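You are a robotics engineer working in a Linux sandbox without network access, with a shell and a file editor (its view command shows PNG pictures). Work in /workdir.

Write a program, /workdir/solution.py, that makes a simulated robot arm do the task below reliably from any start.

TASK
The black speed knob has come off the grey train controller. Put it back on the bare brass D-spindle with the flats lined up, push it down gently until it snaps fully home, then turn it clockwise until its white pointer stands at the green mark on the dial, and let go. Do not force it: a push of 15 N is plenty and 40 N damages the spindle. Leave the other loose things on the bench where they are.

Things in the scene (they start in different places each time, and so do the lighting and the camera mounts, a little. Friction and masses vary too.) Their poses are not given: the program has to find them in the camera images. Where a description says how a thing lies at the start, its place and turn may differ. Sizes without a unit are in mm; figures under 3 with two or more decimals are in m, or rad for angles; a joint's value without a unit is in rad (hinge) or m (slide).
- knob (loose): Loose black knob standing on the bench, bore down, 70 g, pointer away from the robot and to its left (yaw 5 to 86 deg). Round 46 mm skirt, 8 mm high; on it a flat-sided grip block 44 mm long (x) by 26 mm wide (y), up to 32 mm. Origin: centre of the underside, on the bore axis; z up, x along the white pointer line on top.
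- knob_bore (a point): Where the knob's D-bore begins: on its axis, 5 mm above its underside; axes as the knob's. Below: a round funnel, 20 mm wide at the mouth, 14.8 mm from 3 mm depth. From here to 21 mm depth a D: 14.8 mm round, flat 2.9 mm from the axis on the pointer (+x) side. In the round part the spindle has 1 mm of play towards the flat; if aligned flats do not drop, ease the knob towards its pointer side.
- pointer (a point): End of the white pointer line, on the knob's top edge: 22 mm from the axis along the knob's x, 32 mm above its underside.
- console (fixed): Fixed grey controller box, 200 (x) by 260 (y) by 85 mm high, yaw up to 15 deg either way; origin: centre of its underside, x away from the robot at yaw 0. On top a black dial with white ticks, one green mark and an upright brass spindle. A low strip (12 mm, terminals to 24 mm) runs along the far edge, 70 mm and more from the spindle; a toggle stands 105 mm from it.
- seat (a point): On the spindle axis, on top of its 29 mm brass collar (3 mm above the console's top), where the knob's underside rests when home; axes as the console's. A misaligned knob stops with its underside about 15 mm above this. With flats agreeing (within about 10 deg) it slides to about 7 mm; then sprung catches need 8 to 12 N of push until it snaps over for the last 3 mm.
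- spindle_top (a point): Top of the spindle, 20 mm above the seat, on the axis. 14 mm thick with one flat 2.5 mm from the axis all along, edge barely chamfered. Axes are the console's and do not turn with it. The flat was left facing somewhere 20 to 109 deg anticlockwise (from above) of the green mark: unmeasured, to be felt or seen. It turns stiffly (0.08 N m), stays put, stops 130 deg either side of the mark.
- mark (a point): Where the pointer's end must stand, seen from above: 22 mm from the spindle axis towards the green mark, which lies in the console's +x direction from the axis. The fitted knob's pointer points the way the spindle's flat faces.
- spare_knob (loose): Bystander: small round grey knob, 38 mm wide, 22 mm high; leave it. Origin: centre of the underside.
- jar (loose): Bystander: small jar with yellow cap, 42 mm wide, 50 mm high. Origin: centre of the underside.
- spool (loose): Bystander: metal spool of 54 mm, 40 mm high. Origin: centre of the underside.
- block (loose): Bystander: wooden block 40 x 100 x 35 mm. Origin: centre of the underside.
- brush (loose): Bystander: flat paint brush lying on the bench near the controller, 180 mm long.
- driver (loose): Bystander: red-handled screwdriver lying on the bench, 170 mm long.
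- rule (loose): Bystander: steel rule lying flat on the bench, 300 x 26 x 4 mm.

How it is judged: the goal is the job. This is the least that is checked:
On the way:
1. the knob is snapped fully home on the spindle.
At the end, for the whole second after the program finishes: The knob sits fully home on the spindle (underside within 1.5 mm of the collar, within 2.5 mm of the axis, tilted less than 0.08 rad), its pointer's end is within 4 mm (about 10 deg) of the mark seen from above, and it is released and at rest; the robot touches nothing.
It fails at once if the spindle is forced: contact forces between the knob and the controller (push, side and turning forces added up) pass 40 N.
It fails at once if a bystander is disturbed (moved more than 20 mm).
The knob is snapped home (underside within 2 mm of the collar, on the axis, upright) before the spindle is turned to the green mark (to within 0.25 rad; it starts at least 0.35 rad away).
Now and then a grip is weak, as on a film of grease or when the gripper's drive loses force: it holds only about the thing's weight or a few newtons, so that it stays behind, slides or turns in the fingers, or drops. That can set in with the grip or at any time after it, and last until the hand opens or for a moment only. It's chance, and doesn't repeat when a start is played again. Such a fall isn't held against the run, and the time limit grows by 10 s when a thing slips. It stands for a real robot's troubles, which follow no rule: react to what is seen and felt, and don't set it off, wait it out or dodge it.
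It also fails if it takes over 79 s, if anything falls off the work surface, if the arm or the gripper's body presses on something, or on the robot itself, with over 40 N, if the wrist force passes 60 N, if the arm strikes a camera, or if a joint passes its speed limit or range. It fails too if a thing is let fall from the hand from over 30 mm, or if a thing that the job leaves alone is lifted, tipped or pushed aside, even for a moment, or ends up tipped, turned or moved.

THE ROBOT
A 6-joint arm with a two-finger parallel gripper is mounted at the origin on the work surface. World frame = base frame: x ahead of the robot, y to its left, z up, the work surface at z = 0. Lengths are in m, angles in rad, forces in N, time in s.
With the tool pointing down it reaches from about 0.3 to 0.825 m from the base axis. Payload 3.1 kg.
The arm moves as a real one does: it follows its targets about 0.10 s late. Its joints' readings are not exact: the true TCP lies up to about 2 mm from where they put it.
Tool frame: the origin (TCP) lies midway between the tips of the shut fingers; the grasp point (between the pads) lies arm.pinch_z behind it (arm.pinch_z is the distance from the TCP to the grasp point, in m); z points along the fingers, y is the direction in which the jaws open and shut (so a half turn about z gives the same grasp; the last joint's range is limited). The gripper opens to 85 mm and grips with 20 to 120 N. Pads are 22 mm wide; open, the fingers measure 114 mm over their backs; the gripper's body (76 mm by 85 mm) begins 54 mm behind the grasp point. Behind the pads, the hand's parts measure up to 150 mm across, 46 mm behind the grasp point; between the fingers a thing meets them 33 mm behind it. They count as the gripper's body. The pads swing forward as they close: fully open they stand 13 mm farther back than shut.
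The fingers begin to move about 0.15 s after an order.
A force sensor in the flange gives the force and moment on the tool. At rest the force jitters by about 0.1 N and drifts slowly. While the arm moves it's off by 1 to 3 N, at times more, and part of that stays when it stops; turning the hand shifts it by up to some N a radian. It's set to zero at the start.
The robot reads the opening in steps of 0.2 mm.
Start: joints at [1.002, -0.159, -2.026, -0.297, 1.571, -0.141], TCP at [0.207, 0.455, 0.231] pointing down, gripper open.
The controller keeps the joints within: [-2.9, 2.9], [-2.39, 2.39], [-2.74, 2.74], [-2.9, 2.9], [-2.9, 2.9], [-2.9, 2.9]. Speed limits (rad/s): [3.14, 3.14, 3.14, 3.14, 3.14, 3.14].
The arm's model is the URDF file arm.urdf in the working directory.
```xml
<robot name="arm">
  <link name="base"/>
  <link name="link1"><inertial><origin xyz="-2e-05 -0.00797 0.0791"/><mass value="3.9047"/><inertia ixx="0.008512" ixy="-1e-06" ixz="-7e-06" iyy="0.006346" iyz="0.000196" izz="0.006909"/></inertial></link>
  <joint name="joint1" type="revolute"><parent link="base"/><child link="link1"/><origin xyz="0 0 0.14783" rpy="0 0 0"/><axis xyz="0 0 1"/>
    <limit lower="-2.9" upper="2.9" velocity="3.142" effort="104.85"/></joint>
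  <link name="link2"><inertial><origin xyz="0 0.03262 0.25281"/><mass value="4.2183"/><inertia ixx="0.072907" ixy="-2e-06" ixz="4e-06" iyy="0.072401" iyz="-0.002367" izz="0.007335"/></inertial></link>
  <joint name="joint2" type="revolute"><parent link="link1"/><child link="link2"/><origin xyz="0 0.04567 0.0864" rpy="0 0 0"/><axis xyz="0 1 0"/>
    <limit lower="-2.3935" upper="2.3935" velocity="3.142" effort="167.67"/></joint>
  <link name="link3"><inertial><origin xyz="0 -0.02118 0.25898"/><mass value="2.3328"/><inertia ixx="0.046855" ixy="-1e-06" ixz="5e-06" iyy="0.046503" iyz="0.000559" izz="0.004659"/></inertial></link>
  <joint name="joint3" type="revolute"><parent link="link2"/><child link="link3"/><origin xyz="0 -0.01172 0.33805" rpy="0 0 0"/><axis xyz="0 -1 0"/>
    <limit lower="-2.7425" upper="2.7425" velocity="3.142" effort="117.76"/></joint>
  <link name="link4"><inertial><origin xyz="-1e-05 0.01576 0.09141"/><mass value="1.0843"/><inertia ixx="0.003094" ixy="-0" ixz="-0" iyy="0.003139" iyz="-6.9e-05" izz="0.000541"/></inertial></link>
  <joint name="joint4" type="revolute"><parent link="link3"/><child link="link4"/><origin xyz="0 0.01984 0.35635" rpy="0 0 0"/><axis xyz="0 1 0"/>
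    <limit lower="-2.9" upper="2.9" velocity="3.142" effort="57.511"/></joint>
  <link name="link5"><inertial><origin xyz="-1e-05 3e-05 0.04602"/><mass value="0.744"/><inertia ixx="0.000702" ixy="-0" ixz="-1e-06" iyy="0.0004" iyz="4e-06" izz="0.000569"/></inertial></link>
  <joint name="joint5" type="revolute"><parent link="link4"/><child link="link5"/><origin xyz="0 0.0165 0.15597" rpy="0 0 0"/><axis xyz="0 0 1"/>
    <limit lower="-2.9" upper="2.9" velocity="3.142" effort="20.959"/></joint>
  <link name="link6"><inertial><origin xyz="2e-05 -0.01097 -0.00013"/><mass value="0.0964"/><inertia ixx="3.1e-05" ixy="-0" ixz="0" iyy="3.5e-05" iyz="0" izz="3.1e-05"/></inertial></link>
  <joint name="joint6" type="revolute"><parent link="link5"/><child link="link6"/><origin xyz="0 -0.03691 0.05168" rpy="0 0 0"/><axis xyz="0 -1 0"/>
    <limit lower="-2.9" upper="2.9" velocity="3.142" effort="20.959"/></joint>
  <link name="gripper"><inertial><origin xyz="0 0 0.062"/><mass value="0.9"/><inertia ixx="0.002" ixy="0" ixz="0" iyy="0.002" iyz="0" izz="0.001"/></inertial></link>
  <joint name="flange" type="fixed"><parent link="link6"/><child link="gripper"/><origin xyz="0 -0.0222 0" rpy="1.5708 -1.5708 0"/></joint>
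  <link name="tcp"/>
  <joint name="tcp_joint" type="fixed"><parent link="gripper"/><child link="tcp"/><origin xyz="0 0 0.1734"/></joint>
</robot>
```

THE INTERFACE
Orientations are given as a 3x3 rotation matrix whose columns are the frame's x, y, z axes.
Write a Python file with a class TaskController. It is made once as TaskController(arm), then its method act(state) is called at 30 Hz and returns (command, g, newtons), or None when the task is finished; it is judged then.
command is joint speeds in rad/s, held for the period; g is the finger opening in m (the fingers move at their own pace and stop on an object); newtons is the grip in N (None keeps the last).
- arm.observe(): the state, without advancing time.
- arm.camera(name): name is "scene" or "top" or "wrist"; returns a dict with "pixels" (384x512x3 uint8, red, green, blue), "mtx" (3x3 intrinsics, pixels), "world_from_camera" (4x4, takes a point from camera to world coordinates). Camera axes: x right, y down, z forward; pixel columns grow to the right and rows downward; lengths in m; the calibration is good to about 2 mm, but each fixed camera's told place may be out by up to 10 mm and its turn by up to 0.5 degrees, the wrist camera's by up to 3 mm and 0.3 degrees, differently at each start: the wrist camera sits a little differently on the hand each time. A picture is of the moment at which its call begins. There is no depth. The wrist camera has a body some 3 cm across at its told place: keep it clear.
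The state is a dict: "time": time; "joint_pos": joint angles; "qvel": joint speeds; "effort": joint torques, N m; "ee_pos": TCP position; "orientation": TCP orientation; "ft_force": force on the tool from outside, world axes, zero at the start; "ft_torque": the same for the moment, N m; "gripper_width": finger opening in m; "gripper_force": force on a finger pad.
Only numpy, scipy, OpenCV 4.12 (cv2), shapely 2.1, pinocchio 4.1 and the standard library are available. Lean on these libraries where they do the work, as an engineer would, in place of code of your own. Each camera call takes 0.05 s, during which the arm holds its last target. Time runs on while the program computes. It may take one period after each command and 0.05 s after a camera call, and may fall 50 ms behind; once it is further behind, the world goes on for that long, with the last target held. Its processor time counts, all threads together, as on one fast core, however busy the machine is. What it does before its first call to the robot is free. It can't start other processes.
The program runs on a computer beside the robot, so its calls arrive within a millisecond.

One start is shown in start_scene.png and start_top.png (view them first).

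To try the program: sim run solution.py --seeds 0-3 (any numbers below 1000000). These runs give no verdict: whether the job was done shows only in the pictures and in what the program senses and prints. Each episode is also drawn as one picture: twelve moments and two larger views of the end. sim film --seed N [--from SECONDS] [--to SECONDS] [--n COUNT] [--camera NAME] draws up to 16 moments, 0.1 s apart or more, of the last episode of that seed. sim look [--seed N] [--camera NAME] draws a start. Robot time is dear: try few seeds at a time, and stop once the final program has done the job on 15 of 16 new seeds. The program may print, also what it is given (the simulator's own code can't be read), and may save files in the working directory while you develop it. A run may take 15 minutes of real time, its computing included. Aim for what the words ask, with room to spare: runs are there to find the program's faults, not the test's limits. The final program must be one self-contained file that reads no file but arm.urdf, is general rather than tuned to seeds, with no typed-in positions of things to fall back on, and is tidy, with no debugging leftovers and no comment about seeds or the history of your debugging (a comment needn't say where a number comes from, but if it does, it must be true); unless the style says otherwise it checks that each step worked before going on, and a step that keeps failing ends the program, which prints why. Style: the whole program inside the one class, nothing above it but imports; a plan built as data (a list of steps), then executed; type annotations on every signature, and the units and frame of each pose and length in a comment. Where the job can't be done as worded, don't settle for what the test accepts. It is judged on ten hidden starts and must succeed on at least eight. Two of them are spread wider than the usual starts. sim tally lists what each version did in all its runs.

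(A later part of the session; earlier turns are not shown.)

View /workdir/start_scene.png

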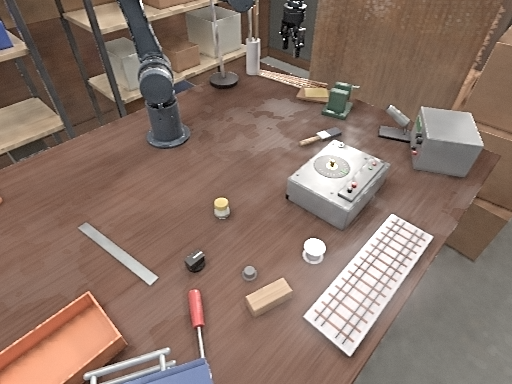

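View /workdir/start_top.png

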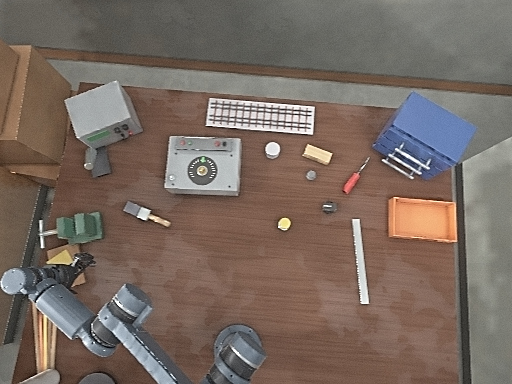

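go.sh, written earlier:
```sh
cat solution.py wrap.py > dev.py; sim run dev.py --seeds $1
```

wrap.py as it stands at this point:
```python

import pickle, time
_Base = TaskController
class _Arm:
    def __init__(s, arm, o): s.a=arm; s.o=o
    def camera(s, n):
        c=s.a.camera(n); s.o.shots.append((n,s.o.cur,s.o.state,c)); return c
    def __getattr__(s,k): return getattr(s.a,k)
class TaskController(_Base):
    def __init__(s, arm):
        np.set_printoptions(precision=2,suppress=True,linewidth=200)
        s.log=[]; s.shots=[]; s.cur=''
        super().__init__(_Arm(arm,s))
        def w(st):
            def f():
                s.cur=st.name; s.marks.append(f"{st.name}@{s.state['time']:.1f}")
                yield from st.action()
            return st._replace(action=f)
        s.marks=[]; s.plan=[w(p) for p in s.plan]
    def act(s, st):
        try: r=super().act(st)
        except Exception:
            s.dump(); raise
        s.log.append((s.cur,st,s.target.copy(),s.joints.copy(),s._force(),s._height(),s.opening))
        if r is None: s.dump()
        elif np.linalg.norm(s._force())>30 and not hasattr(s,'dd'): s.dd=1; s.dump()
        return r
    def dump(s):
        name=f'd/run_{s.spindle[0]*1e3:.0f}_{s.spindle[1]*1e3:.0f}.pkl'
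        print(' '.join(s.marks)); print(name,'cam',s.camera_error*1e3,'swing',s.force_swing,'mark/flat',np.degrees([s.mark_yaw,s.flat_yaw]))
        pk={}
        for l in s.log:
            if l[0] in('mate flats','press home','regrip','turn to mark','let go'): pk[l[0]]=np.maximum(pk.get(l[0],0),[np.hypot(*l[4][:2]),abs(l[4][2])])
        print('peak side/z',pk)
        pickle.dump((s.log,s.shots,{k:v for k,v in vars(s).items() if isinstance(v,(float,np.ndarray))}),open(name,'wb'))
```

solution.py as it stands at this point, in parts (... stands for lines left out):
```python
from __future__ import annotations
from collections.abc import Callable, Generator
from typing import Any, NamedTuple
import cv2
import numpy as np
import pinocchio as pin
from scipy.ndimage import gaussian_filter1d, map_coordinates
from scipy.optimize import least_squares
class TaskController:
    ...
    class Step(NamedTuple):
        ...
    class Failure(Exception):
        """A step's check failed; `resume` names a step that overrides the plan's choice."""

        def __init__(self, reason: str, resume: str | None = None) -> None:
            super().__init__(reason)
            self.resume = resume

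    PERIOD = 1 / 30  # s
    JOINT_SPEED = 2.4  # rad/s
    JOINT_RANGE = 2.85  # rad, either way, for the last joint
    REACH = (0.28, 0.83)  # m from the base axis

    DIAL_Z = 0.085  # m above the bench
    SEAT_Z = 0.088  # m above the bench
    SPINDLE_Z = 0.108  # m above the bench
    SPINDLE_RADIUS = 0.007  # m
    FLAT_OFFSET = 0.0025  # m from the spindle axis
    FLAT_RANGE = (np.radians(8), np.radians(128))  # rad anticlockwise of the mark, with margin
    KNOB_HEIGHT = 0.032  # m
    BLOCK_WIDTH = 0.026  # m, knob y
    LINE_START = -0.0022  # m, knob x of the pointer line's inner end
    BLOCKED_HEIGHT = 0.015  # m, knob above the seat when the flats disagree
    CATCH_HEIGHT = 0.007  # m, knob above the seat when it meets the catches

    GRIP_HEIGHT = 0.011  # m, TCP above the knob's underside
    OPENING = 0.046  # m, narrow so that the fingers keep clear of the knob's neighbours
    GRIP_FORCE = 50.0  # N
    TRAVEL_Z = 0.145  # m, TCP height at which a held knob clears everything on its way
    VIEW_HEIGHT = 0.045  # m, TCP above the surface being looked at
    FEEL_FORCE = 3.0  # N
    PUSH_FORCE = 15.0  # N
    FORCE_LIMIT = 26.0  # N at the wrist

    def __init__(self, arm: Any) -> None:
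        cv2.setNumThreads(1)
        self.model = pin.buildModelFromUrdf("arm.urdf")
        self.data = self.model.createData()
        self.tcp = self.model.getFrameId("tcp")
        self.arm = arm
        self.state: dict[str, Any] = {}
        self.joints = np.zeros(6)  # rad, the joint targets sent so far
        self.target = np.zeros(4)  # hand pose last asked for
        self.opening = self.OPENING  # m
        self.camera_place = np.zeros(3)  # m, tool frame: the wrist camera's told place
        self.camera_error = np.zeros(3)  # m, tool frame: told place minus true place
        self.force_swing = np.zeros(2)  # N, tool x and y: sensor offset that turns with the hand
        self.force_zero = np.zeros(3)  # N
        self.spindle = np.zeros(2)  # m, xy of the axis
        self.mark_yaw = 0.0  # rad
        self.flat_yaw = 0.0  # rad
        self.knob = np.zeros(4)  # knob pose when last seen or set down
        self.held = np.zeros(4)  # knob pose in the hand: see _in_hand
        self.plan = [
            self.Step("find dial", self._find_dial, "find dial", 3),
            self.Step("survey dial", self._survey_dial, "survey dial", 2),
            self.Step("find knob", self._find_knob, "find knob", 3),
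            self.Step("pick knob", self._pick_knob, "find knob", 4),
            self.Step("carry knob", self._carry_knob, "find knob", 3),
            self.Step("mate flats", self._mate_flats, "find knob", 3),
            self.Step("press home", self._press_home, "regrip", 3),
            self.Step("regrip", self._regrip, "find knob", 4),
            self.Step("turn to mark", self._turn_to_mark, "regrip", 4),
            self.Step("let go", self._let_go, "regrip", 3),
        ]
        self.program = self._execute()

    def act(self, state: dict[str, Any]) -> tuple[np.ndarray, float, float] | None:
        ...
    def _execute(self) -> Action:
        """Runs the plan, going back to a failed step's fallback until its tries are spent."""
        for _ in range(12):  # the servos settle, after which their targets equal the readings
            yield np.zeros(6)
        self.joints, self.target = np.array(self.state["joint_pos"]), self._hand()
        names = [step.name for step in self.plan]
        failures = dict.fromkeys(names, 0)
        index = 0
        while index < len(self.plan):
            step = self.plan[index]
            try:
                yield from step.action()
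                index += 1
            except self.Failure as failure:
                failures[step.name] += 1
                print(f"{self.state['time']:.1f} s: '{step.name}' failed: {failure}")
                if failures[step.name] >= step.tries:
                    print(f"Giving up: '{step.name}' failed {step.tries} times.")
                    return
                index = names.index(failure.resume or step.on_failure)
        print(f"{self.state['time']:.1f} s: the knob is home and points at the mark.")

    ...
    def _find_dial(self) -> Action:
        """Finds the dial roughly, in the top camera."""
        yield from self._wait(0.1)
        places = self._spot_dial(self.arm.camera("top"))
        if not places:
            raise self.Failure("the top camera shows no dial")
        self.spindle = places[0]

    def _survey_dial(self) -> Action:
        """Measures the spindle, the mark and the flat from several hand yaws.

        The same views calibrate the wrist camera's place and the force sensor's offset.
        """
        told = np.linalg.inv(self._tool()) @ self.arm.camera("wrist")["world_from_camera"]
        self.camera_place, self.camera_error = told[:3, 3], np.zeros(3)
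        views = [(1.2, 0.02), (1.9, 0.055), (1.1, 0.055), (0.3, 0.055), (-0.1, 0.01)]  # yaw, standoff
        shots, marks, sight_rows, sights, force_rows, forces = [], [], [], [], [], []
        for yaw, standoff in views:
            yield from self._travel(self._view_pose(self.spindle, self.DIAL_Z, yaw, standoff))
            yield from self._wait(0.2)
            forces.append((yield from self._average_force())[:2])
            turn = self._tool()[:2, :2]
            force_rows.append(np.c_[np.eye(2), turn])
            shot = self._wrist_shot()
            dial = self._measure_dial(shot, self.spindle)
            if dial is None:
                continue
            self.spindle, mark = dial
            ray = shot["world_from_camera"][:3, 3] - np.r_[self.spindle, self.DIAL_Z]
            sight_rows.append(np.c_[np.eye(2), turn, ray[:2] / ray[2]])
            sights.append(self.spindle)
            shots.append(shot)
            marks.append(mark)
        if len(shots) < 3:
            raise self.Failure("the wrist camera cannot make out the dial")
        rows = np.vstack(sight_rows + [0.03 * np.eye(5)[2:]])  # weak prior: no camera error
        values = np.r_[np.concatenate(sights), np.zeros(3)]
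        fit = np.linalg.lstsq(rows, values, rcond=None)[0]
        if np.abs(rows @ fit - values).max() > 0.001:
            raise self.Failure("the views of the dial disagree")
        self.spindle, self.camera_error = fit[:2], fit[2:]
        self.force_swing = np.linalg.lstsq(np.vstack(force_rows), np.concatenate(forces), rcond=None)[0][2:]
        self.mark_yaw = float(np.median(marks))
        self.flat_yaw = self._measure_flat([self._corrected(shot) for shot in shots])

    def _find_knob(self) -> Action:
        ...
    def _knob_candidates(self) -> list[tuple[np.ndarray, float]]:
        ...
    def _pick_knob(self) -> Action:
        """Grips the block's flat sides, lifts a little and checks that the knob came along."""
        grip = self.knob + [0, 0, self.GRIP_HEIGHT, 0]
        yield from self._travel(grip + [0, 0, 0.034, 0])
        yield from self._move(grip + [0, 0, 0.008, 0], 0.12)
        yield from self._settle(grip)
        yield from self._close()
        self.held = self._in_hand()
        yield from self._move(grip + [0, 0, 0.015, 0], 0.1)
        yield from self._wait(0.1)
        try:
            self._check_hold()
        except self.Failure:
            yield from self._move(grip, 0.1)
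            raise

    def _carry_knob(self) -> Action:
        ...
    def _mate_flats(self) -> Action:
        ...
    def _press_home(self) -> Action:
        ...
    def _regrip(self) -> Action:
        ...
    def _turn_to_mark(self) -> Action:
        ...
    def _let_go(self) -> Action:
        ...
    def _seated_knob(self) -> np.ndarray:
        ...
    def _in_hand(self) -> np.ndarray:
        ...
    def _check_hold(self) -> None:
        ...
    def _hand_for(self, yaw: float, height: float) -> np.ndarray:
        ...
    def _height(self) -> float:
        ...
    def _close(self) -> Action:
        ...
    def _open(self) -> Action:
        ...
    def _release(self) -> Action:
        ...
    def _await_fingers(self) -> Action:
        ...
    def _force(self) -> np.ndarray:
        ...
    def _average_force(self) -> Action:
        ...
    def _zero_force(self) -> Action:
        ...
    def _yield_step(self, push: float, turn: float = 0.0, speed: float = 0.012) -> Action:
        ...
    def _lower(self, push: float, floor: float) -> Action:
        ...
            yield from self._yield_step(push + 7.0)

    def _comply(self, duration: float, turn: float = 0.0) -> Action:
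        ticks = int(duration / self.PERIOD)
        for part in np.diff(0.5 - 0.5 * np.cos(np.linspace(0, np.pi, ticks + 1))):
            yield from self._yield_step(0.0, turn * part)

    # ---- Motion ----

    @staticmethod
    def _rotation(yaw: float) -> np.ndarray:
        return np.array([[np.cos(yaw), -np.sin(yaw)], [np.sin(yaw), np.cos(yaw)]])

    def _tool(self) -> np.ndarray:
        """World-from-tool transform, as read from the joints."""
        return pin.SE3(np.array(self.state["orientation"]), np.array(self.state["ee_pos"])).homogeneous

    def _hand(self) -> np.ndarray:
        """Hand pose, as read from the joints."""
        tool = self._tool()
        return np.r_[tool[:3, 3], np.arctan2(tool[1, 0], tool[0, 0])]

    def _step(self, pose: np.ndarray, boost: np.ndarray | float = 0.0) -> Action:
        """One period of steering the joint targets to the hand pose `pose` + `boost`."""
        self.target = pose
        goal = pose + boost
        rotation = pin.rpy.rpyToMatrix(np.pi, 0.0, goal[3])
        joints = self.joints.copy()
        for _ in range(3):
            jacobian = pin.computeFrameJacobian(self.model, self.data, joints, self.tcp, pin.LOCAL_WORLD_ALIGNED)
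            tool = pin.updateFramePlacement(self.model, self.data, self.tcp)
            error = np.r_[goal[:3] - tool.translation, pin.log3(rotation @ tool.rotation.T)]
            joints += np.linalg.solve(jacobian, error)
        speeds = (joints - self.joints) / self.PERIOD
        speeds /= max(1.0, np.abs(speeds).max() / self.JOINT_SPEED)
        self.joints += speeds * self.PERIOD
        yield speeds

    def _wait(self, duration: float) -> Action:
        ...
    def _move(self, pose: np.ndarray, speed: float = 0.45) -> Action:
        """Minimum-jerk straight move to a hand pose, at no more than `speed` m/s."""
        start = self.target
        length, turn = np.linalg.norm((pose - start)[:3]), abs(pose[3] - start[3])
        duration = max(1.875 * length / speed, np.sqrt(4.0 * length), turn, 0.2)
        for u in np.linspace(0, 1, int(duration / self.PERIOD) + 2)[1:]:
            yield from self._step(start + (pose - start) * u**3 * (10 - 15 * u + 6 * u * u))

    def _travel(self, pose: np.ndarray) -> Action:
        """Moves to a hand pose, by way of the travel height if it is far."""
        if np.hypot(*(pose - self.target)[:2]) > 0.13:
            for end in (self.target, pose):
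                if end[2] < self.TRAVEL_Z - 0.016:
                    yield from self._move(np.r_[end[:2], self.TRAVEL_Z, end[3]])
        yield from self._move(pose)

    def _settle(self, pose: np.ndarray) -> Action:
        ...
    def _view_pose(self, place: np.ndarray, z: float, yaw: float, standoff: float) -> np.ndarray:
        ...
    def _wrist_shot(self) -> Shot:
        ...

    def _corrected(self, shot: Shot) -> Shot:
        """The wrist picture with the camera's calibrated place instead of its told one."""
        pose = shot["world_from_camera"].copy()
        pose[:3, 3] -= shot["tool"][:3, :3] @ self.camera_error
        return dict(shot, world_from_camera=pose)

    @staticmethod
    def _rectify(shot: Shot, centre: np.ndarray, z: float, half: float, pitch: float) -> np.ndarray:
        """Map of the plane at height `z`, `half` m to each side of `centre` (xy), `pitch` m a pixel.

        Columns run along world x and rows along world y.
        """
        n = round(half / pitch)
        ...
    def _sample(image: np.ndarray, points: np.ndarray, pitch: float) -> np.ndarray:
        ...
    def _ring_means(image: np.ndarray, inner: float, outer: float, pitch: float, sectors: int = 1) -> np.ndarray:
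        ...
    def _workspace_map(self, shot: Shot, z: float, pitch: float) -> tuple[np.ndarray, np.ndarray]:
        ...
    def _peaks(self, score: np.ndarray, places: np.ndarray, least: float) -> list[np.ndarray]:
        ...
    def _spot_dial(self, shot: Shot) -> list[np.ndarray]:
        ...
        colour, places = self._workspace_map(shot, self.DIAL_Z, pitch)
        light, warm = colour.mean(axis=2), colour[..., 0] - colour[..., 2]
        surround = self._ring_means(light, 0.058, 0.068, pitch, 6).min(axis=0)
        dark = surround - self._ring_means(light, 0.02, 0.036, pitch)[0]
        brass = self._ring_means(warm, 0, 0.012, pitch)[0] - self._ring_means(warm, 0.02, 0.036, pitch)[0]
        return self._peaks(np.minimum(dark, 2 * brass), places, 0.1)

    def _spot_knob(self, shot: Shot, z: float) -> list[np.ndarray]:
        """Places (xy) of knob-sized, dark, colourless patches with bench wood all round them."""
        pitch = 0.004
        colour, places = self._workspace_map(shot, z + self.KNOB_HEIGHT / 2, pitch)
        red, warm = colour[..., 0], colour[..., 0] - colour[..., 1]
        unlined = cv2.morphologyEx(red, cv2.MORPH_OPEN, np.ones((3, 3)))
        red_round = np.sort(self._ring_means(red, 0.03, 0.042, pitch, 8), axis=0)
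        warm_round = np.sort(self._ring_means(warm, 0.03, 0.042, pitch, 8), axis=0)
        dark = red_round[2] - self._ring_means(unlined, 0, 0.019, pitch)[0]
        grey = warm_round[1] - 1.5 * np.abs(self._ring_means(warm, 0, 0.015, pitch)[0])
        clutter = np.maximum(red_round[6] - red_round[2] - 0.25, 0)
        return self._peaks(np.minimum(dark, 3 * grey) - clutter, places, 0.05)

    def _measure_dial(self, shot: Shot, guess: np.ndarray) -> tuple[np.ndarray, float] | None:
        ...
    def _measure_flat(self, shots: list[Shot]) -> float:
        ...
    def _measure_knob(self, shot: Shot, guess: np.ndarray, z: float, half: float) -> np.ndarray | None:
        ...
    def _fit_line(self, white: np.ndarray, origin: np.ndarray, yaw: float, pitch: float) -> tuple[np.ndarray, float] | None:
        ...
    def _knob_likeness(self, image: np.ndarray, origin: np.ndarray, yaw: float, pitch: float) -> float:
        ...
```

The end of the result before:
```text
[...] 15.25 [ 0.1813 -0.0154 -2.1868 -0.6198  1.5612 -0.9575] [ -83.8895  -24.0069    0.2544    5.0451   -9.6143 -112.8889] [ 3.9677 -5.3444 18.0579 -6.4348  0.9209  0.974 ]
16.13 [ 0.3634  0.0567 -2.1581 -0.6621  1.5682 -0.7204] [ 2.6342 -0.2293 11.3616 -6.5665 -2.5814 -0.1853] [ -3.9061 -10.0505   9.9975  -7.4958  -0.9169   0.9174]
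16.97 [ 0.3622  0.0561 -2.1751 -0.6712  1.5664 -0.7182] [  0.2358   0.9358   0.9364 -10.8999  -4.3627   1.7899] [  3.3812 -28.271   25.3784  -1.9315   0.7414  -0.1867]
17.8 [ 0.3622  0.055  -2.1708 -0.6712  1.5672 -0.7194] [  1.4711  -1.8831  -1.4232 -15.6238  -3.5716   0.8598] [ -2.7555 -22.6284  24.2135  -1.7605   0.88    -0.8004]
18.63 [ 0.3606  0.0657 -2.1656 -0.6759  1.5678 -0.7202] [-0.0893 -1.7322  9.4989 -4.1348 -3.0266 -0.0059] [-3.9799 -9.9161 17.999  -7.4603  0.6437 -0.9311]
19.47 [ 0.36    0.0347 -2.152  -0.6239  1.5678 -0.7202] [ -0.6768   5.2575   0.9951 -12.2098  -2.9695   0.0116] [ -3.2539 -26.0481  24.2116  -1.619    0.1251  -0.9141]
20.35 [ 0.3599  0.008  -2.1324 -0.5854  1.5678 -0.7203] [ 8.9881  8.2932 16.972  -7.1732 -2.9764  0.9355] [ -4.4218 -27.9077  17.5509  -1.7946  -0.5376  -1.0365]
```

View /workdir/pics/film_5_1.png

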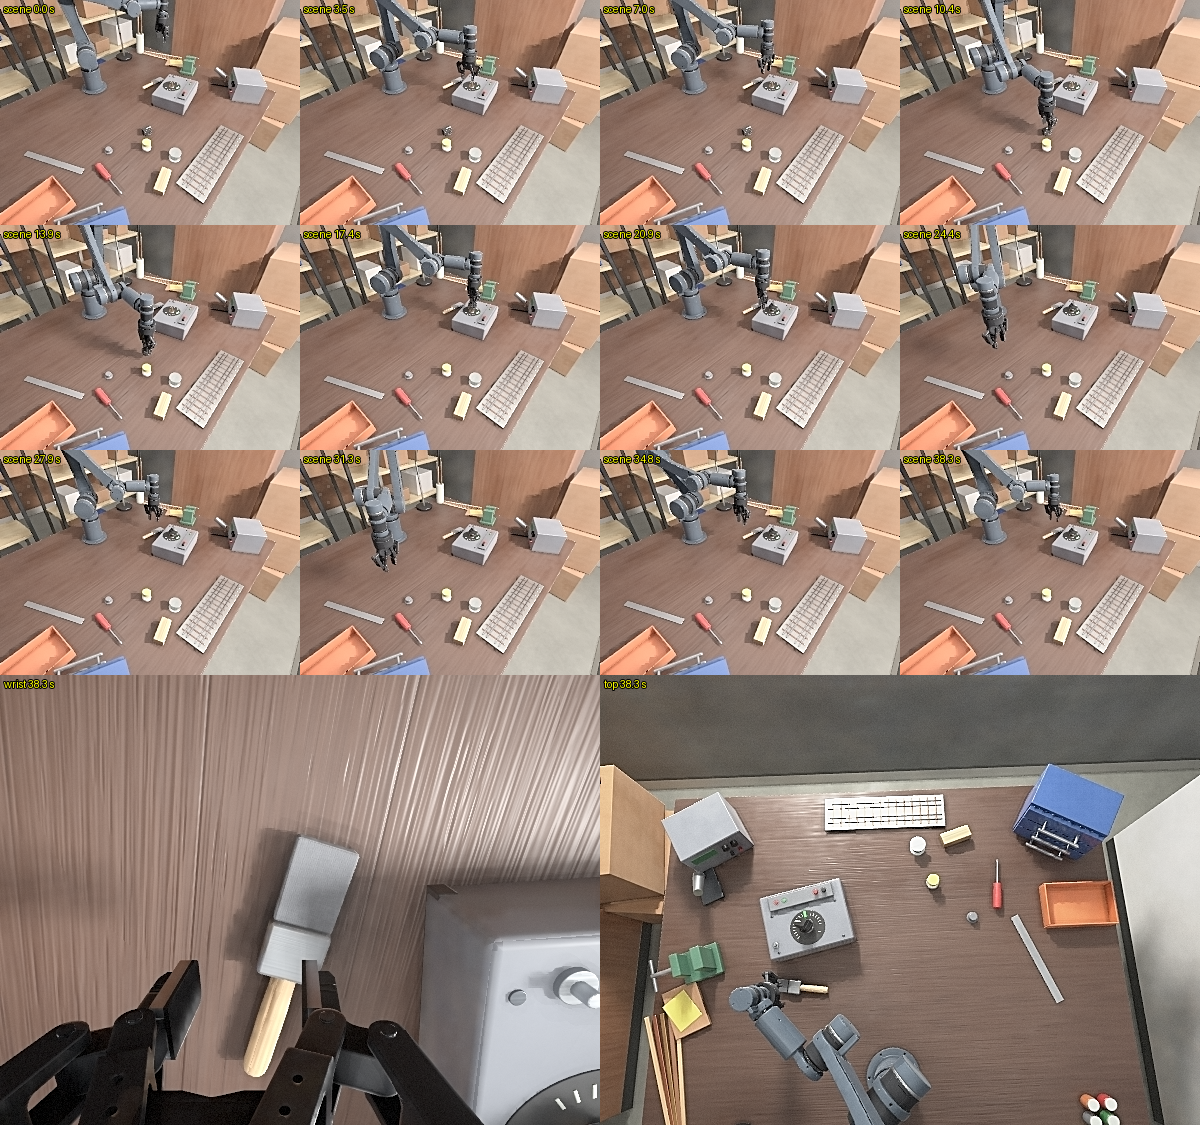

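```bash
cd /workdir; cat > idn.py <<'E'
import pickle,numpy as np,pinocchio as pin
np.set_printoptions(precision=3,suppress=True,linewidth=220)
log,sh,v=pickle.load(open('d/run_452_246.pkl','rb'))
m=pin.buildModelFromUrdf('arm.urdf');d=m.createData()
log=log[12:]
t=np.array([l[1]['time'] for l in log]);q=np.array([l[1]['joint_pos'] for l in log]);qv=np.array([l[1]['qvel'] for l in log]);ef=np.array([l[1]['effort'] for l in log])
J=np.array([l[3] for l in log])-q[0]+np.array([1.002, -0.159, -2.026, -0.297, 1.5708, -0.141])
g=np.array([pin.computeGeneralizedGravity(m,d,x).copy() for x in q])
# fine-time target
tt=np.arange(t[0],t[-1],.002)
kt=np.ravel(np.c_[t[1:]-1/30,t[1:]-1e-6])
for j in range(6):
    prev=np.r_[J[0,j],J[:-1,j]]
    r=np.interp(tt,kt,np.ravel(np.c_[prev[:-1],J[:-1,j]]))
    best=None
    from scipy.signal import lfilter
    for dl in (0,.02,.04,.06,.08):
      for tau in (.002,.02,.04,.06,.08,.1):
        a=.002/tau; f=lfilter([a],[1,a-1],r-r[0])+r[0]; f=np.interp(tt-dl,tt,f)
        e=np.interp(t,tt,f)-q[:,j]; ed=np.interp(t,tt,np.gradient(f,.002))
        y=(ef-g)[:,j]
        dt=np.diff(t); ok=(abs(qv[1:,j])<.01)&(abs(qv[:-1,j])<.01)&(abs(y[1:]-y[:-1])>.02*np.ptp(y)/3)
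        A=np.c_[np.diff(e),(e[1:]+e[:-1])/2*dt,np.diff(ed),-np.diff(qv[:,j])][ok]; b=np.diff(y)[ok]
        x=np.linalg.lstsq(A,b,rcond=None)[0]; res=np.std(A@x-b)/np.std(b)
        if best is None or res<best[0]: best=(res,dl,tau,x,ok.sum())
    mv=qv[:,j]
    print(j+1,best,'fric',np.median(y[mv>.01]),np.median(y[mv<-.01]))
E
python idn.py
```

```text
1 (np.float64(0.42342638525844145), 0.02, 0.1, array([1239.408, 4264.509,  134.191,   32.723]), np.int64(245)) fric 4.230927034765978 -4.016388614288838
2 (np.float64(0.2385345038343651), 0.02, 0.002, array([2216.38 , 5370.269,  -14.662,   65.456]), np.int64(116)) fric 8.160271197174637 -8.529482919126043
3 (np.float64(0.12930752527961423), 0, 0.02, array([1353.114, 5256.119,  -24.165,   21.441]), np.int64(196)) fric 7.567495072139657 -7.834718966540365
4 (np.float64(0.15190712738798182), 0.02, 0.04, array([ 706.057, 2052.95 ,    1.592,    1.963]), np.int64(148)) fric 2.8268289762570418 -2.820586528745383
5 (np.float64(0.7203991867871212), 0.08, 0.1, array([  323.721,   869.268, 12879.908,     0.157]), np.int64(525)) fric 0.7231519399532276 -0.7702648285461823
6 (np.float64(0.19159164270594745), 0.04, 0.06, array([ 374.192, 1508.236,    9.039,    1.235]), np.int64(327)) fric 0.9200525387645322 -0.930265593658397
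```

```bash
cd /workdir; cat > ed.py <<'E'
import re
s=open('solution.py').read()
def between(a,b,new):
    global s
    i=s.index(a); j=s.index(b,i); s=s[:i]+new+s[j:]
between('    PERIOD = 1 / 30','    DIAL_Z','''    PERIOD = 1 / 30  # s
    START_JOINTS = (1.002, -0.159, -2.026, -0.297, 1.571, -0.141)  # rad, the servos' first targets
    JOINT_SPEED = 2.4  # rad/s
    JOINT_RANGE = 2.85  # rad, either way, for the last joint
    STICTION = (0.0026, 0.0032, 0.0046, 0.0033, 0.002, 0.002)  # rad of error that starts a joint
    SERVO_MEMORY = 0.33  # s in which a servo's integrator takes over a steady load
    REACH = (0.28, 0.83)  # m from the base axis

''')
between('        self.joints = np.zeros(6)','        self.force_swing','''        self.joints = np.array(self.START_JOINTS)  # rad, solution for the hand pose last asked for
        self.sent = self.joints.copy()  # rad, the servos' targets
        self.heading = np.zeros(6)  # -1 to 1, the way each joint last moved
        self.heading_learnt = np.zeros(6)  # the part of it that the integrators have taken over
        self.target = np.zeros(4)  # hand pose last asked for
        self.parking = np.zeros(4)  # hand pose that leaves the top camera a clear view
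        self.opening = self.OPENING  # m
        self.camera_place = np.zeros(3)  # m, tool frame: the wrist camera's told place
        self.camera_fix = np.eye(4)  # the wrist camera's true pose in its told frame
''')
between('        self.knob = np.zeros(4)','        self.held','''        self.knob: np.ndarray | None = None  # knob pose when last seen or held
        self.sightings: list[tuple[np.ndarray, np.ndarray]] = []  # see _sight_knob
''')
between('        for _ in range(12):  # the servos','        names =','''        self.target = self.parking = self._hand()
''')
between('        yield from self._wait(0.1)\n        places','        places','        yield from self._wait(self.PERIOD)\n')
between('        self.camera_place, self.camera_error = told','    # ---- Motion','''        self.camera_place, self.camera_fix = told[:3, 3], np.eye(4)
        views = [  # hand yaw, camera standoff (m), TCP height over the dial (m)
            (1.2, 0.02, 0.11), (1.9, 0.055, 0.045), (1.0, 0.055, 0.045), (0.1, 0.055, 0.045), (0.1, 0.01, 0.045),
        ]
        shots, centres, marks, turns, forces = [], [], [], [], []
        for yaw, standoff, height in views:
            yield from self._move(self._view_pose(self.spindle, self.DIAL_Z + height, yaw, standoff))
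            yield from self._wait(0.2)
            forces.append((yield from self._average_force())[:2])
            turns.append(np.c_[np.eye(2), self._tool()[:2, :2]])
            shot = self._wrist_shot()
            dial = self._measure_dial(shot, self.spindle)
            if dial is not None:
                self.spindle = dial[0]
                shots.append(shot)
                centres.append(dial[0])
                marks.append(dial[1])
        if len(shots) < 3:
            raise self.Failure("the wrist camera cannot make out the dial", "find dial")
        self._calibrate_camera(shots, centres)
        self.force_swing = np.linalg.lstsq(np.vstack(turns), np.concatenate(forces), rcond=None)[0][2:]
        self.mark_yaw = float(np.median(marks))
        self.flat_yaw = self._measure_flat([self._corrected(shot) for shot in shots])

    def _find_knob(self) -> Action:
        """Finds the knob: where it was last, else where the top camera suggests, else by the dial."""
        yield from self._release()
        if self.knob is not None:
            if (yield from self._look_for_knob(self.knob[:2])):
                return
            yield from self._move(self.parking)
            yield from self._wait(0.1)
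        for place in self._spot_knob(self.arm.camera("top"))[:2] + [self.spindle]:
            if (yield from self._look_for_knob(place)):
                return
        self.knob = self.knob if self.knob is not None else np.r_[self.spindle, 0.0, 0.0]
        raise self.Failure("no upright knob in sight")

    def _pick_knob(self) -> Action:
        """Grips the block's flat sides, lifts a little and checks that the knob came along."""
        if self._is_home(self.knob):
            raise self.Failure("the knob is home already", "regrip")
        above = self.knob + [0, 0, self.KNOB_HEIGHT + 0.015, 0]
        yield from self._move(np.r_[above[:2], self.TRAVEL_Z, above[3]])
        yield from self._move(above, 0.3)
        yield from self._wait(0.3)
        if not self._sight_knob(self._wrist_shot(), self.knob[:2], self.knob[2], 0.025):
            raise self.Failure("the knob is not under the hand")
        grip = self.knob + [0, 0, self.GRIP_HEIGHT, 0]
        yield from self._move(grip, 0.07)
        yield from self._settle()
        yield from self._close()
        self.held = self._in_hand()
        print("knob", self.knob * 1e3, "held", self.held * 1e3)
        yield from self._move(grip + [0, 0, 0.02, 0], 0.1)
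        if not self._holding():
            yield from self._move(grip, 0.1)
            raise self.Failure("the knob stayed behind or slid")

    def _carry_knob(self) -> Action:
        """Brings the knob over the spindle, with its pointer the way the flat faces."""
        origin, hover = self.target - [0, 0, 0.02, 0], self._hand_for(0.0)
        aside = np.r_[self.spindle + self._rotation(self.mark_yaw) @ self.REST_PLACE, self.DIAL_Z + self.GRIP_HEIGHT, hover[3]]
        for stop, rest in ((origin, origin), (hover, aside)):
            yield from self._move(np.r_[stop[:2], self.TRAVEL_Z, stop[3]])
            if not self._holding():
                yield from self._set_down(rest)
                raise self.Failure("the knob slipped on the way")

    def _mate_flats(self) -> Action:
        """Lowers the knob down to the catches, feeling for the flat if it does not slide on."""
        yield from self._move(self._hand_for(0.028), 0.06)
        yield from self._settle()
        yield from self._zero_force()
        yield from self._lower(self.FEEL_FORCE, self.CATCH_HEIGHT - 0.002)
        print("mate height", self._height(), self._force())
        for offset in (0.0, 0.25, -0.25, 0.7, -0.7):  # rad from where the flat was seen
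            if self._height() < self.MATED_HEIGHT or self._height() > self.BLOCKED_HEIGHT + 0.004:
                break
            yield from self._feel_for_flat(self.flat_yaw + offset)
        if self._height() >= self.MATED_HEIGHT:
            raise self.Failure("the knob does not slide on to the spindle")

    def _press_home(self) -> Action:
        """Pushes the knob over the catches and takes the load off again."""
        yield from self._lower(self.PUSH_FORCE, -0.007)
        print("press height", self._height(), self._force())
        yield from self._comply(0.5)

    def _regrip(self) -> Action:
        """Lets go, checks that the knob is home, and grips it again centred on the spindle."""
        yield from self._open()
        self.knob = self._knob_on_spindle()
        print("regrip", (self.knob - np.r_[self.spindle, self.SEAT_Z, 0]) * 1e3)
        z = max(self.knob[2], self.SEAT_Z) + self.GRIP_HEIGHT + 0.001
        yield from self._move(np.r_[self.spindle, z, self.knob[3]], 0.07)
        yield from self._settle()
        yield from self._zero_force()
        yield from self._close()
        if not self._is_home(self.knob):
            raise self.Failure("the knob is not fully home", "press home")

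    def _turn_to_mark(self) -> Action:
        """Turns the knob until the camera shows its pointer at the mark."""
        for _ in range(3):
            turn = self.mark_yaw - self._knob_on_spindle()[3]
            print("turn", np.degrees(turn))
            if abs(turn) < self.MARK_TOLERANCE / 2:
                return
            yield from self._comply(0.4 + abs(turn) / self.TURN_SPEED, turn)
            yield from self._comply(0.3)
            if abs(self._knob_on_spindle()[3] - self._hand()[3]) > 0.12:
                break
        raise self.Failure("the knob does not follow the hand")

    def _let_go(self) -> Action:
        """Opens the hand, checks the result and withdraws."""
        yield from self._open()
        self.knob = self._knob_on_spindle()
        print("final", (self.knob - np.r_[self.spindle, self.SEAT_Z, self.mark_yaw]) * [1e3, 1e3, 1e3, 57.3])
        if not self._is_home(self.knob) or abs(self.knob[3] - self.mark_yaw) > self.MARK_TOLERANCE:
            raise self.Failure("the knob is not home at the mark")
        yield from self._release()
        yield from self._wait(0.2)

    # ---- Keeping track of the knob ----

    def _look_for_knob(self, place: np.ndarray) -> Action:
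        """Looks around `place` (xy) from two sides; returns whether an upright knob is there."""
        yaw = float(np.arctan2(place[1], place[0])) + 0.8
        shots = []
        for standoff in (0.0, 0.06):
            yield from self._move(self._view_pose(place, self.TRAVEL_Z, yaw, standoff))
            yield from self._wait(0.3)
            shots.append(self._wrist_shot())
        for level in (0.0, self.SEAT_Z):
            self.sightings = []
            seen = self._sight_knob(shots[0], place, level, 0.11) and self._sight_knob(shots[1], place, level, 0.11)
            if seen and -0.005 < self.knob[2] - level < 0.025:
                return True
        return False

    def _sight_knob(self, shot: Shot, guess: np.ndarray, z: float, half: float) -> bool:
        """Adds a line of sight (camera place, direction) to the knob's top and triangulates anew."""
        knob = self._measure_knob(shot, guess, z, half)
        if knob is None:
            return False
        eye = shot["world_from_camera"][:3, 3]
        self.sightings.append((eye, knob[:3] + [0, 0, self.KNOB_HEIGHT] - eye))
        if len(self.sightings) > 1:
            rows = [np.c_[np.eye(2), -ray[:2] / ray[2]] for _, ray in self.sightings]
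            values = [row @ start for row, (start, _) in zip(rows, self.sightings)]
            top = np.linalg.lstsq(np.vstack(rows), np.concatenate(values), rcond=None)[0]
            self.knob = np.r_[top - [0, 0, self.KNOB_HEIGHT], knob[3]]
            print("tri", self.knob * 1e3, (np.vstack(rows) @ top - np.concatenate(values)) * 1e3)
        return True

    def _knob_on_spindle(self) -> np.ndarray:
        """Pose of the knob on the spindle; its height follows from where the axis is."""
        shot = self._wrist_shot()
        knob = self._measure_knob(shot, self.spindle, self.SEAT_Z, 0.03)
        if knob is None:
            raise self.Failure("the knob is not on the spindle", "find knob")
        ray = knob[:3] + [0, 0, self.KNOB_HEIGHT] - shot["world_from_camera"][:3, 3]
        knob[:3] += ray * (ray[:2] @ (self.spindle - knob[:2])) / (ray[:2] @ ray[:2])
        return knob

    def _is_home(self, knob: np.ndarray) -> bool:
        return bool(np.linalg.norm(knob[:2] - self.spindle) < 0.003 and abs(knob[2] - self.SEAT_Z) < 0.0025)

    def _in_hand(self) -> np.ndarray:
        """Knob pose less hand pose, xy in axes turned by the hand's yaw, as the camera sees it."""
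        hand = self._hand()
        knob = self._measure_knob(self._wrist_shot(), hand[:2], hand[2] - self.GRIP_HEIGHT, 0.025)
        if knob is None:
            return np.full(4, np.nan)
        offset = knob - hand
        offset[:2] = self._rotation(-hand[3]) @ offset[:2]
        return offset

    def _holding(self) -> bool:
        """Whether the knob still sits in the fingers as it did when they closed."""
        shift = self._in_hand() - self.held
        print("hold", shift * 1e3, self.state["gripper_force"])
        return bool(np.hypot(*shift[:2]) < 0.0012 and abs(shift[3]) < 0.06)

    def _hand_for(self, height: float) -> np.ndarray:
        """Hand pose that holds the knob `height` m above the seat, lined up with the spindle."""
        ease = self._rotation(self.flat_yaw) @ [self.EASE, 0.0]
        return np.r_[self.spindle + ease, self.SEAT_Z + height + self.GRIP_HEIGHT, self.flat_yaw]

    def _height(self) -> float:
        """Height in m of the held knob's underside above the seat."""
        return float(self._hand()[2] - self.GRIP_HEIGHT - self.SEAT_Z)

    # ---- Fingers ----

    def _gripping(self) -> bool:
        return self.opening == 0.0 and abs(self.state["gripper_width"] - self.BLOCK_WIDTH) < 0.005

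    def _close(self) -> Action:
        self.opening = 0.0
        yield from self._await_fingers()
        if not self._gripping():
            raise self.Failure("the fingers did not close on the knob's flat sides")

    def _open(self) -> Action:
        if self.opening != self.OPENING:
            self.opening = self.OPENING
            yield from self._await_fingers()

    def _release(self) -> Action:
        """Opens the hand and lifts it clear."""
        yield from self._open()
        if self.target[2] < self.TRAVEL_Z:
            yield from self._move(np.r_[self.target[:2], self.TRAVEL_Z, self.target[3]])

    def _await_fingers(self) -> Action:
        yield from self._wait(0.3)
        for _ in range(12):
            width = self.state["gripper_width"]
            yield from self._wait(0.1)
            if abs(self.state["gripper_width"] - width) < 0.0003:
                return

    # ---- Force control ----

    def _force(self) -> np.ndarray:
        """Contact force on the hand."""
        swing = np.r_[self._tool()[:2, :2] @ self.force_swing, 0.0]
        return self.state["ft_force"] - swing - self.force_zero

    def _average_force(self) -> Action:
        """Returns the raw force reading, averaged while the arm holds still."""
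        readings = []
        for _ in range(5):
            yield from self._step(self.target)
            readings.append(self.state["ft_force"])
        return np.mean(readings, axis=0)

    def _zero_force(self) -> Action:
        raw = yield from self._average_force()
        self.force_zero = raw - np.r_[self._tool()[:2, :2] @ self.force_swing, 0.0]

    def _push_step(self, push: float, turn: float = 0.0, lean: float = 0.0) -> Action:
        """One period of pressing down with `push` N while giving way to side forces.

        The hand turns by `turn` rad and leans towards its x axis with `lean` N.
        """
        force = self._force()
        side = force[:2] + self._rotation(self.target[3]) @ [lean, 0.0]
        size = np.linalg.norm(side)
        give = side * max(size - 1.2, 0.0) / max(size, 1.2)  # N, beyond the sensor's drift
        velocity = np.r_[0.0003 * give, np.clip(0.0006 * (force[2] - push), -0.008, 0.008)]  # m/s
        yield from self._step(self.target + np.r_[velocity * self.PERIOD, turn])

    def _lower(self, push: float, floor: float) -> Action:
        """Lowers the hand until it pushes with `push` N or the knob is `floor` m above the seat."""
        for _ in range(round(8.0 / self.PERIOD)):
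            force = self._force()
            if force[2] >= push or self._height() < floor or np.linalg.norm(force) > self.FORCE_LIMIT:
                return
            yield from self._push_step(max(push + 4.0, 13.0))

    def _comply(self, duration: float, turn: float = 0.0) -> Action:
        """Rests lightly on the spindle for `duration` s, smoothly turning by `turn` rad."""
        progress = 0.5 - 0.5 * np.cos(np.linspace(0, np.pi, round(duration / self.PERIOD) + 1))
        for part in np.diff(progress):
            yield from self._push_step(1.0, turn * part)

    def _feel_for_flat(self, yaw: float) -> Action:
        """Turns the lightly pressed knob to `yaw`, easing it to its pointer side, until it drops."""
        for _ in range(round((1.0 + abs(yaw - self.target[3]) / 0.3) / self.PERIOD)):
            if self._height() < self.MATED_HEIGHT:
                return
            turn = np.clip(yaw - self.target[3], -0.3 * self.PERIOD, 0.3 * self.PERIOD)
            yield from self._push_step(self.FEEL_FORCE, turn, 3.0)

    def _set_down(self, pose: np.ndarray) -> Action:
        """Stands a knob that is still in the fingers down, the hand going to `pose` at the lowest."""
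        if not self._gripping():
            return
        yield from self._move(np.r_[pose[:2], self.TRAVEL_Z, pose[3]])
        yield from self._move(pose + [0, 0, 0.022, 0], 0.2)
        yield from self._zero_force()
        while self.target[2] > pose[2] and self._force()[2] < self.FEEL_FORCE:
            yield from self._step(self.target - [0, 0, 0.015 * self.PERIOD, 0])

''')
between('    def _step(self','    def _wait','''    def _step(self, pose: np.ndarray) -> Action:
        """One period of steering to a hand pose, with a kick that frees each joint that reverses."""
        if self._gripping():
            self.knob = self._hand() - [0, 0, self.GRIP_HEIGHT, 0]
        rotation = pin.rpy.rpyToMatrix(np.pi, 0.0, pose[3])
        joints = self.joints.copy()
        for _ in range(3):
            jacobian = pin.computeFrameJacobian(self.model, self.data, joints, self.tcp, pin.LOCAL_WORLD_ALIGNED)
            tool = pin.updateFramePlacement(self.model, self.data, self.tcp)
            error = np.r_[pose[:3] - tool.translation, pin.log3(rotation @ tool.rotation.T)]
            joints += np.linalg.solve(jacobian, error)
        joints[5] = np.clip(joints[5], -self.JOINT_RANGE, self.JOINT_RANGE)
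        self.heading = np.clip(self.heading + (joints - self.joints) / 0.0002, -1.0, 1.0)
        kick = np.multiply(self.STICTION, self.heading - self.heading_learnt)
        self.heading_learnt += (self.heading - self.heading_learnt) * self.PERIOD / self.SERVO_MEMORY
        speeds = (joints + kick - self.sent) / self.PERIOD
        speeds /= max(1.0, np.abs(speeds).max() / self.JOINT_SPEED)
        self.target, self.joints, self.sent = pose, joints, self.sent + speeds * self.PERIOD
        yield speeds

''')
between('    def _travel(','    @staticmethod\n    def _rectify','''    def _settle(self) -> Action:
        """Waits, for a while at most, until the readings agree with the hand pose asked for."""
        for _ in range(40):
            yield from self._step(self.target)
            error = self.target - self._hand()
            if np.linalg.norm(error[:2]) < 0.0003 and abs(error[2]) < 0.0005:
                break
        print("settle", _, error * 1e3)

    # ---- Vision ----

    def _view_pose(self, place: np.ndarray, z: float, yaw: float, standoff: float) -> np.ndarray:
        """Hand pose at height `z` with the wrist camera over `place` (xy) + `standoff` m along tool x."""
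        offset = np.array([standoff - self.camera_place[0], self.camera_place[1]])
        return np.r_[place + self._rotation(yaw) @ offset, z, yaw]

    def _wrist_shot(self) -> Shot:
        return self._corrected(self.arm.camera("wrist"))

    def _corrected(self, shot: Shot) -> Shot:
        return dict(shot, world_from_camera=shot["world_from_camera"] @ self.camera_fix)

    def _calibrate_camera(self, shots: list[Shot], centres: list[np.ndarray]) -> None:
        """Finds the spindle and the camera fix with which all views agree on the dial's centre (xy)."""
        poses = [shot["world_from_camera"] for shot in shots]
        rays = [np.linalg.solve(pose, [*centre, self.DIAL_Z, 1.0])[:3] for pose, centre in zip(poses, centres)]

        def misfit(unknowns: np.ndarray) -> np.ndarray:
            errors = []
            for pose, ray in zip(poses, rays):
                true = pose @ pin.exp6(unknowns[2:]).homogeneous
                sight = true[:3, :3] @ ray
                errors.append(true[:2, 3] + sight[:2] * (self.DIAL_Z - true[2, 3]) / sight[2] - unknowns[:2])
            return np.r_[np.concatenate(errors) / 0.0001, unknowns[2:5] / 0.002, unknowns[5:] / 0.003]

        fit = least_squares(misfit, np.r_[centres[-1], np.zeros(6)], x_scale=0.001)
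        print("calib", fit.x[2:] * 1e3, fit.fun)
        if np.abs(fit.fun).max() > 8:
            raise self.Failure("the views of the dial disagree")
        self.spindle, self.camera_fix = fit.x[:2], pin.exp6(fit.x[2:]).homogeneous

''')
s=s.replace("def _spot_knob(self, shot: Shot, z: float)","def _spot_knob(self, shot: Shot)").replace("z + self.KNOB_HEIGHT / 2","self.KNOB_HEIGHT / 2")
s=s.replace("    VIEW_HEIGHT = 0.045  # m, TCP above the surface being looked at\n","""    REST_PLACE = (-0.01, -0.085)  # m from the spindle, console axes: bare lid to stand the knob on
    EASE = 0.0004  # m, knob x: aim towards the pointer side, where the funnel guides the spindle
    MATED_HEIGHT = 0.0115  # m above the seat, between the blocked height and the catches
    TURN_SPEED = 0.5  # rad/s
    MARK_TOLERANCE = 0.05  # rad
""").replace("FEEL_FORCE = 3.0","FEEL_FORCE = 4.0")
open('solution.py','w').write(s)
E
python ed.py; sed -i "s/'cam',s.camera_error\*1e3,//" wrap.py; sh go.sh 1
```

```text
seed 1: ran (36.47 s)
  peaks (forces smoothed over 0.04 s; joint_speed as a share of its limit): {'wrist_N': 18.77, 'joint_speed': 0.61}
  printed:
    calib [ 1.44 -1.5  -0.33 -0.96  1.95  4.27] [-0.31  0.45  0.28 -0.16 -0.02 -0.16  0.28 -0.67 -0.23  0.54  0.72 -0.75 -0.17 -0.32  0.65  1.42]
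    tri [ 534.19  -78.26    0.14 1280.76] [ 0.04 -0.05 -0.04  0.05]
    tri [ 534.13  -78.29   -0.35 1280.97] [-0.02 -0.06 -0.01  0.11  0.03 -0.06]
    settle 0 [ 0.28 -0.08  0.26 -0.06]
    knob [ 534.2   -78.32   -0.34 1280.99] held [ -0.03   0.22 -11.   -25.28]
    hold [ 0.    0.01  0.   -0.52] 53.68438124656677
    hold [ 0.    0.02 -0.    1.98] 53.68468523025513
    hold [ 0.03 -0.15 -0.    5.1 ] 53.62661674618721
    settle 39 [0.45 0.21 0.79 0.03]
    mate height 0.006259176119641663 [-1.71 -1.21  4.55]
    press height -0.0003073690140418389 [-9.72 -4.44 15.79]
    regrip [   0.28   -0.27   -0.69 1042.26]
    settle 32 [0.1  0.28 0.43 0.69]
    turn -45.769025624039045
    turn -0.8487827656233032
    final [-0.   -0.1  -1.51  4.66]
    27.4 s: 'let go' failed: the knob is not home at the mark
    regrip [ -0.    -0.09  -1.56 306.47]
    settle 39 [ 1.1   0.34  1.26 -0.27]
    turn -4.53236276652747
    turn -0.010836443935019561
    final [-0.   -0.05 -1.67  3.85]
    31.3 s: 'let go' failed: the knob is not home at the mark
    regrip [ -0.    -0.04  -1.67 290.86]
    settle 39 [ 0.4  -0.37  0.32 -0.94]
    turn -3.7366272904349653
    turn 0.012521204192278028
    final [-0.   -0.06 -1.65  3.42]
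    35.1 s: 'let go' failed: the knob is not home at the mark
    Giving up: 'let go' failed 3 times.
    find dial@0.0 survey dial@0.0 find knob@6.5 pick knob@9.6 carry knob@13.2 mate flats@15.4 press home@20.5 regrip@21.9 turn to mark@24.5 let go@26.9 regrip@27.4 turn to mark@29.8 let go@30.7 regrip@31.3 turn to mark@33.6 let go@34.5
    d/run_452_246.pkl swing [-2.11  4.27] mark/flat [12.87 59.87]
    peak side/z {'mate flats': array([5.61, 3.89]), 'press home': array([11.  , 16.78]), 'regrip': array([5.65, 9.1 ]), 'turn to mark': array([5.18, 5.54]), 'let go': array([5.14, 6.08])}
seed 1 drawn, picture: /workdir/pics/film_6_1.png
1 run
```

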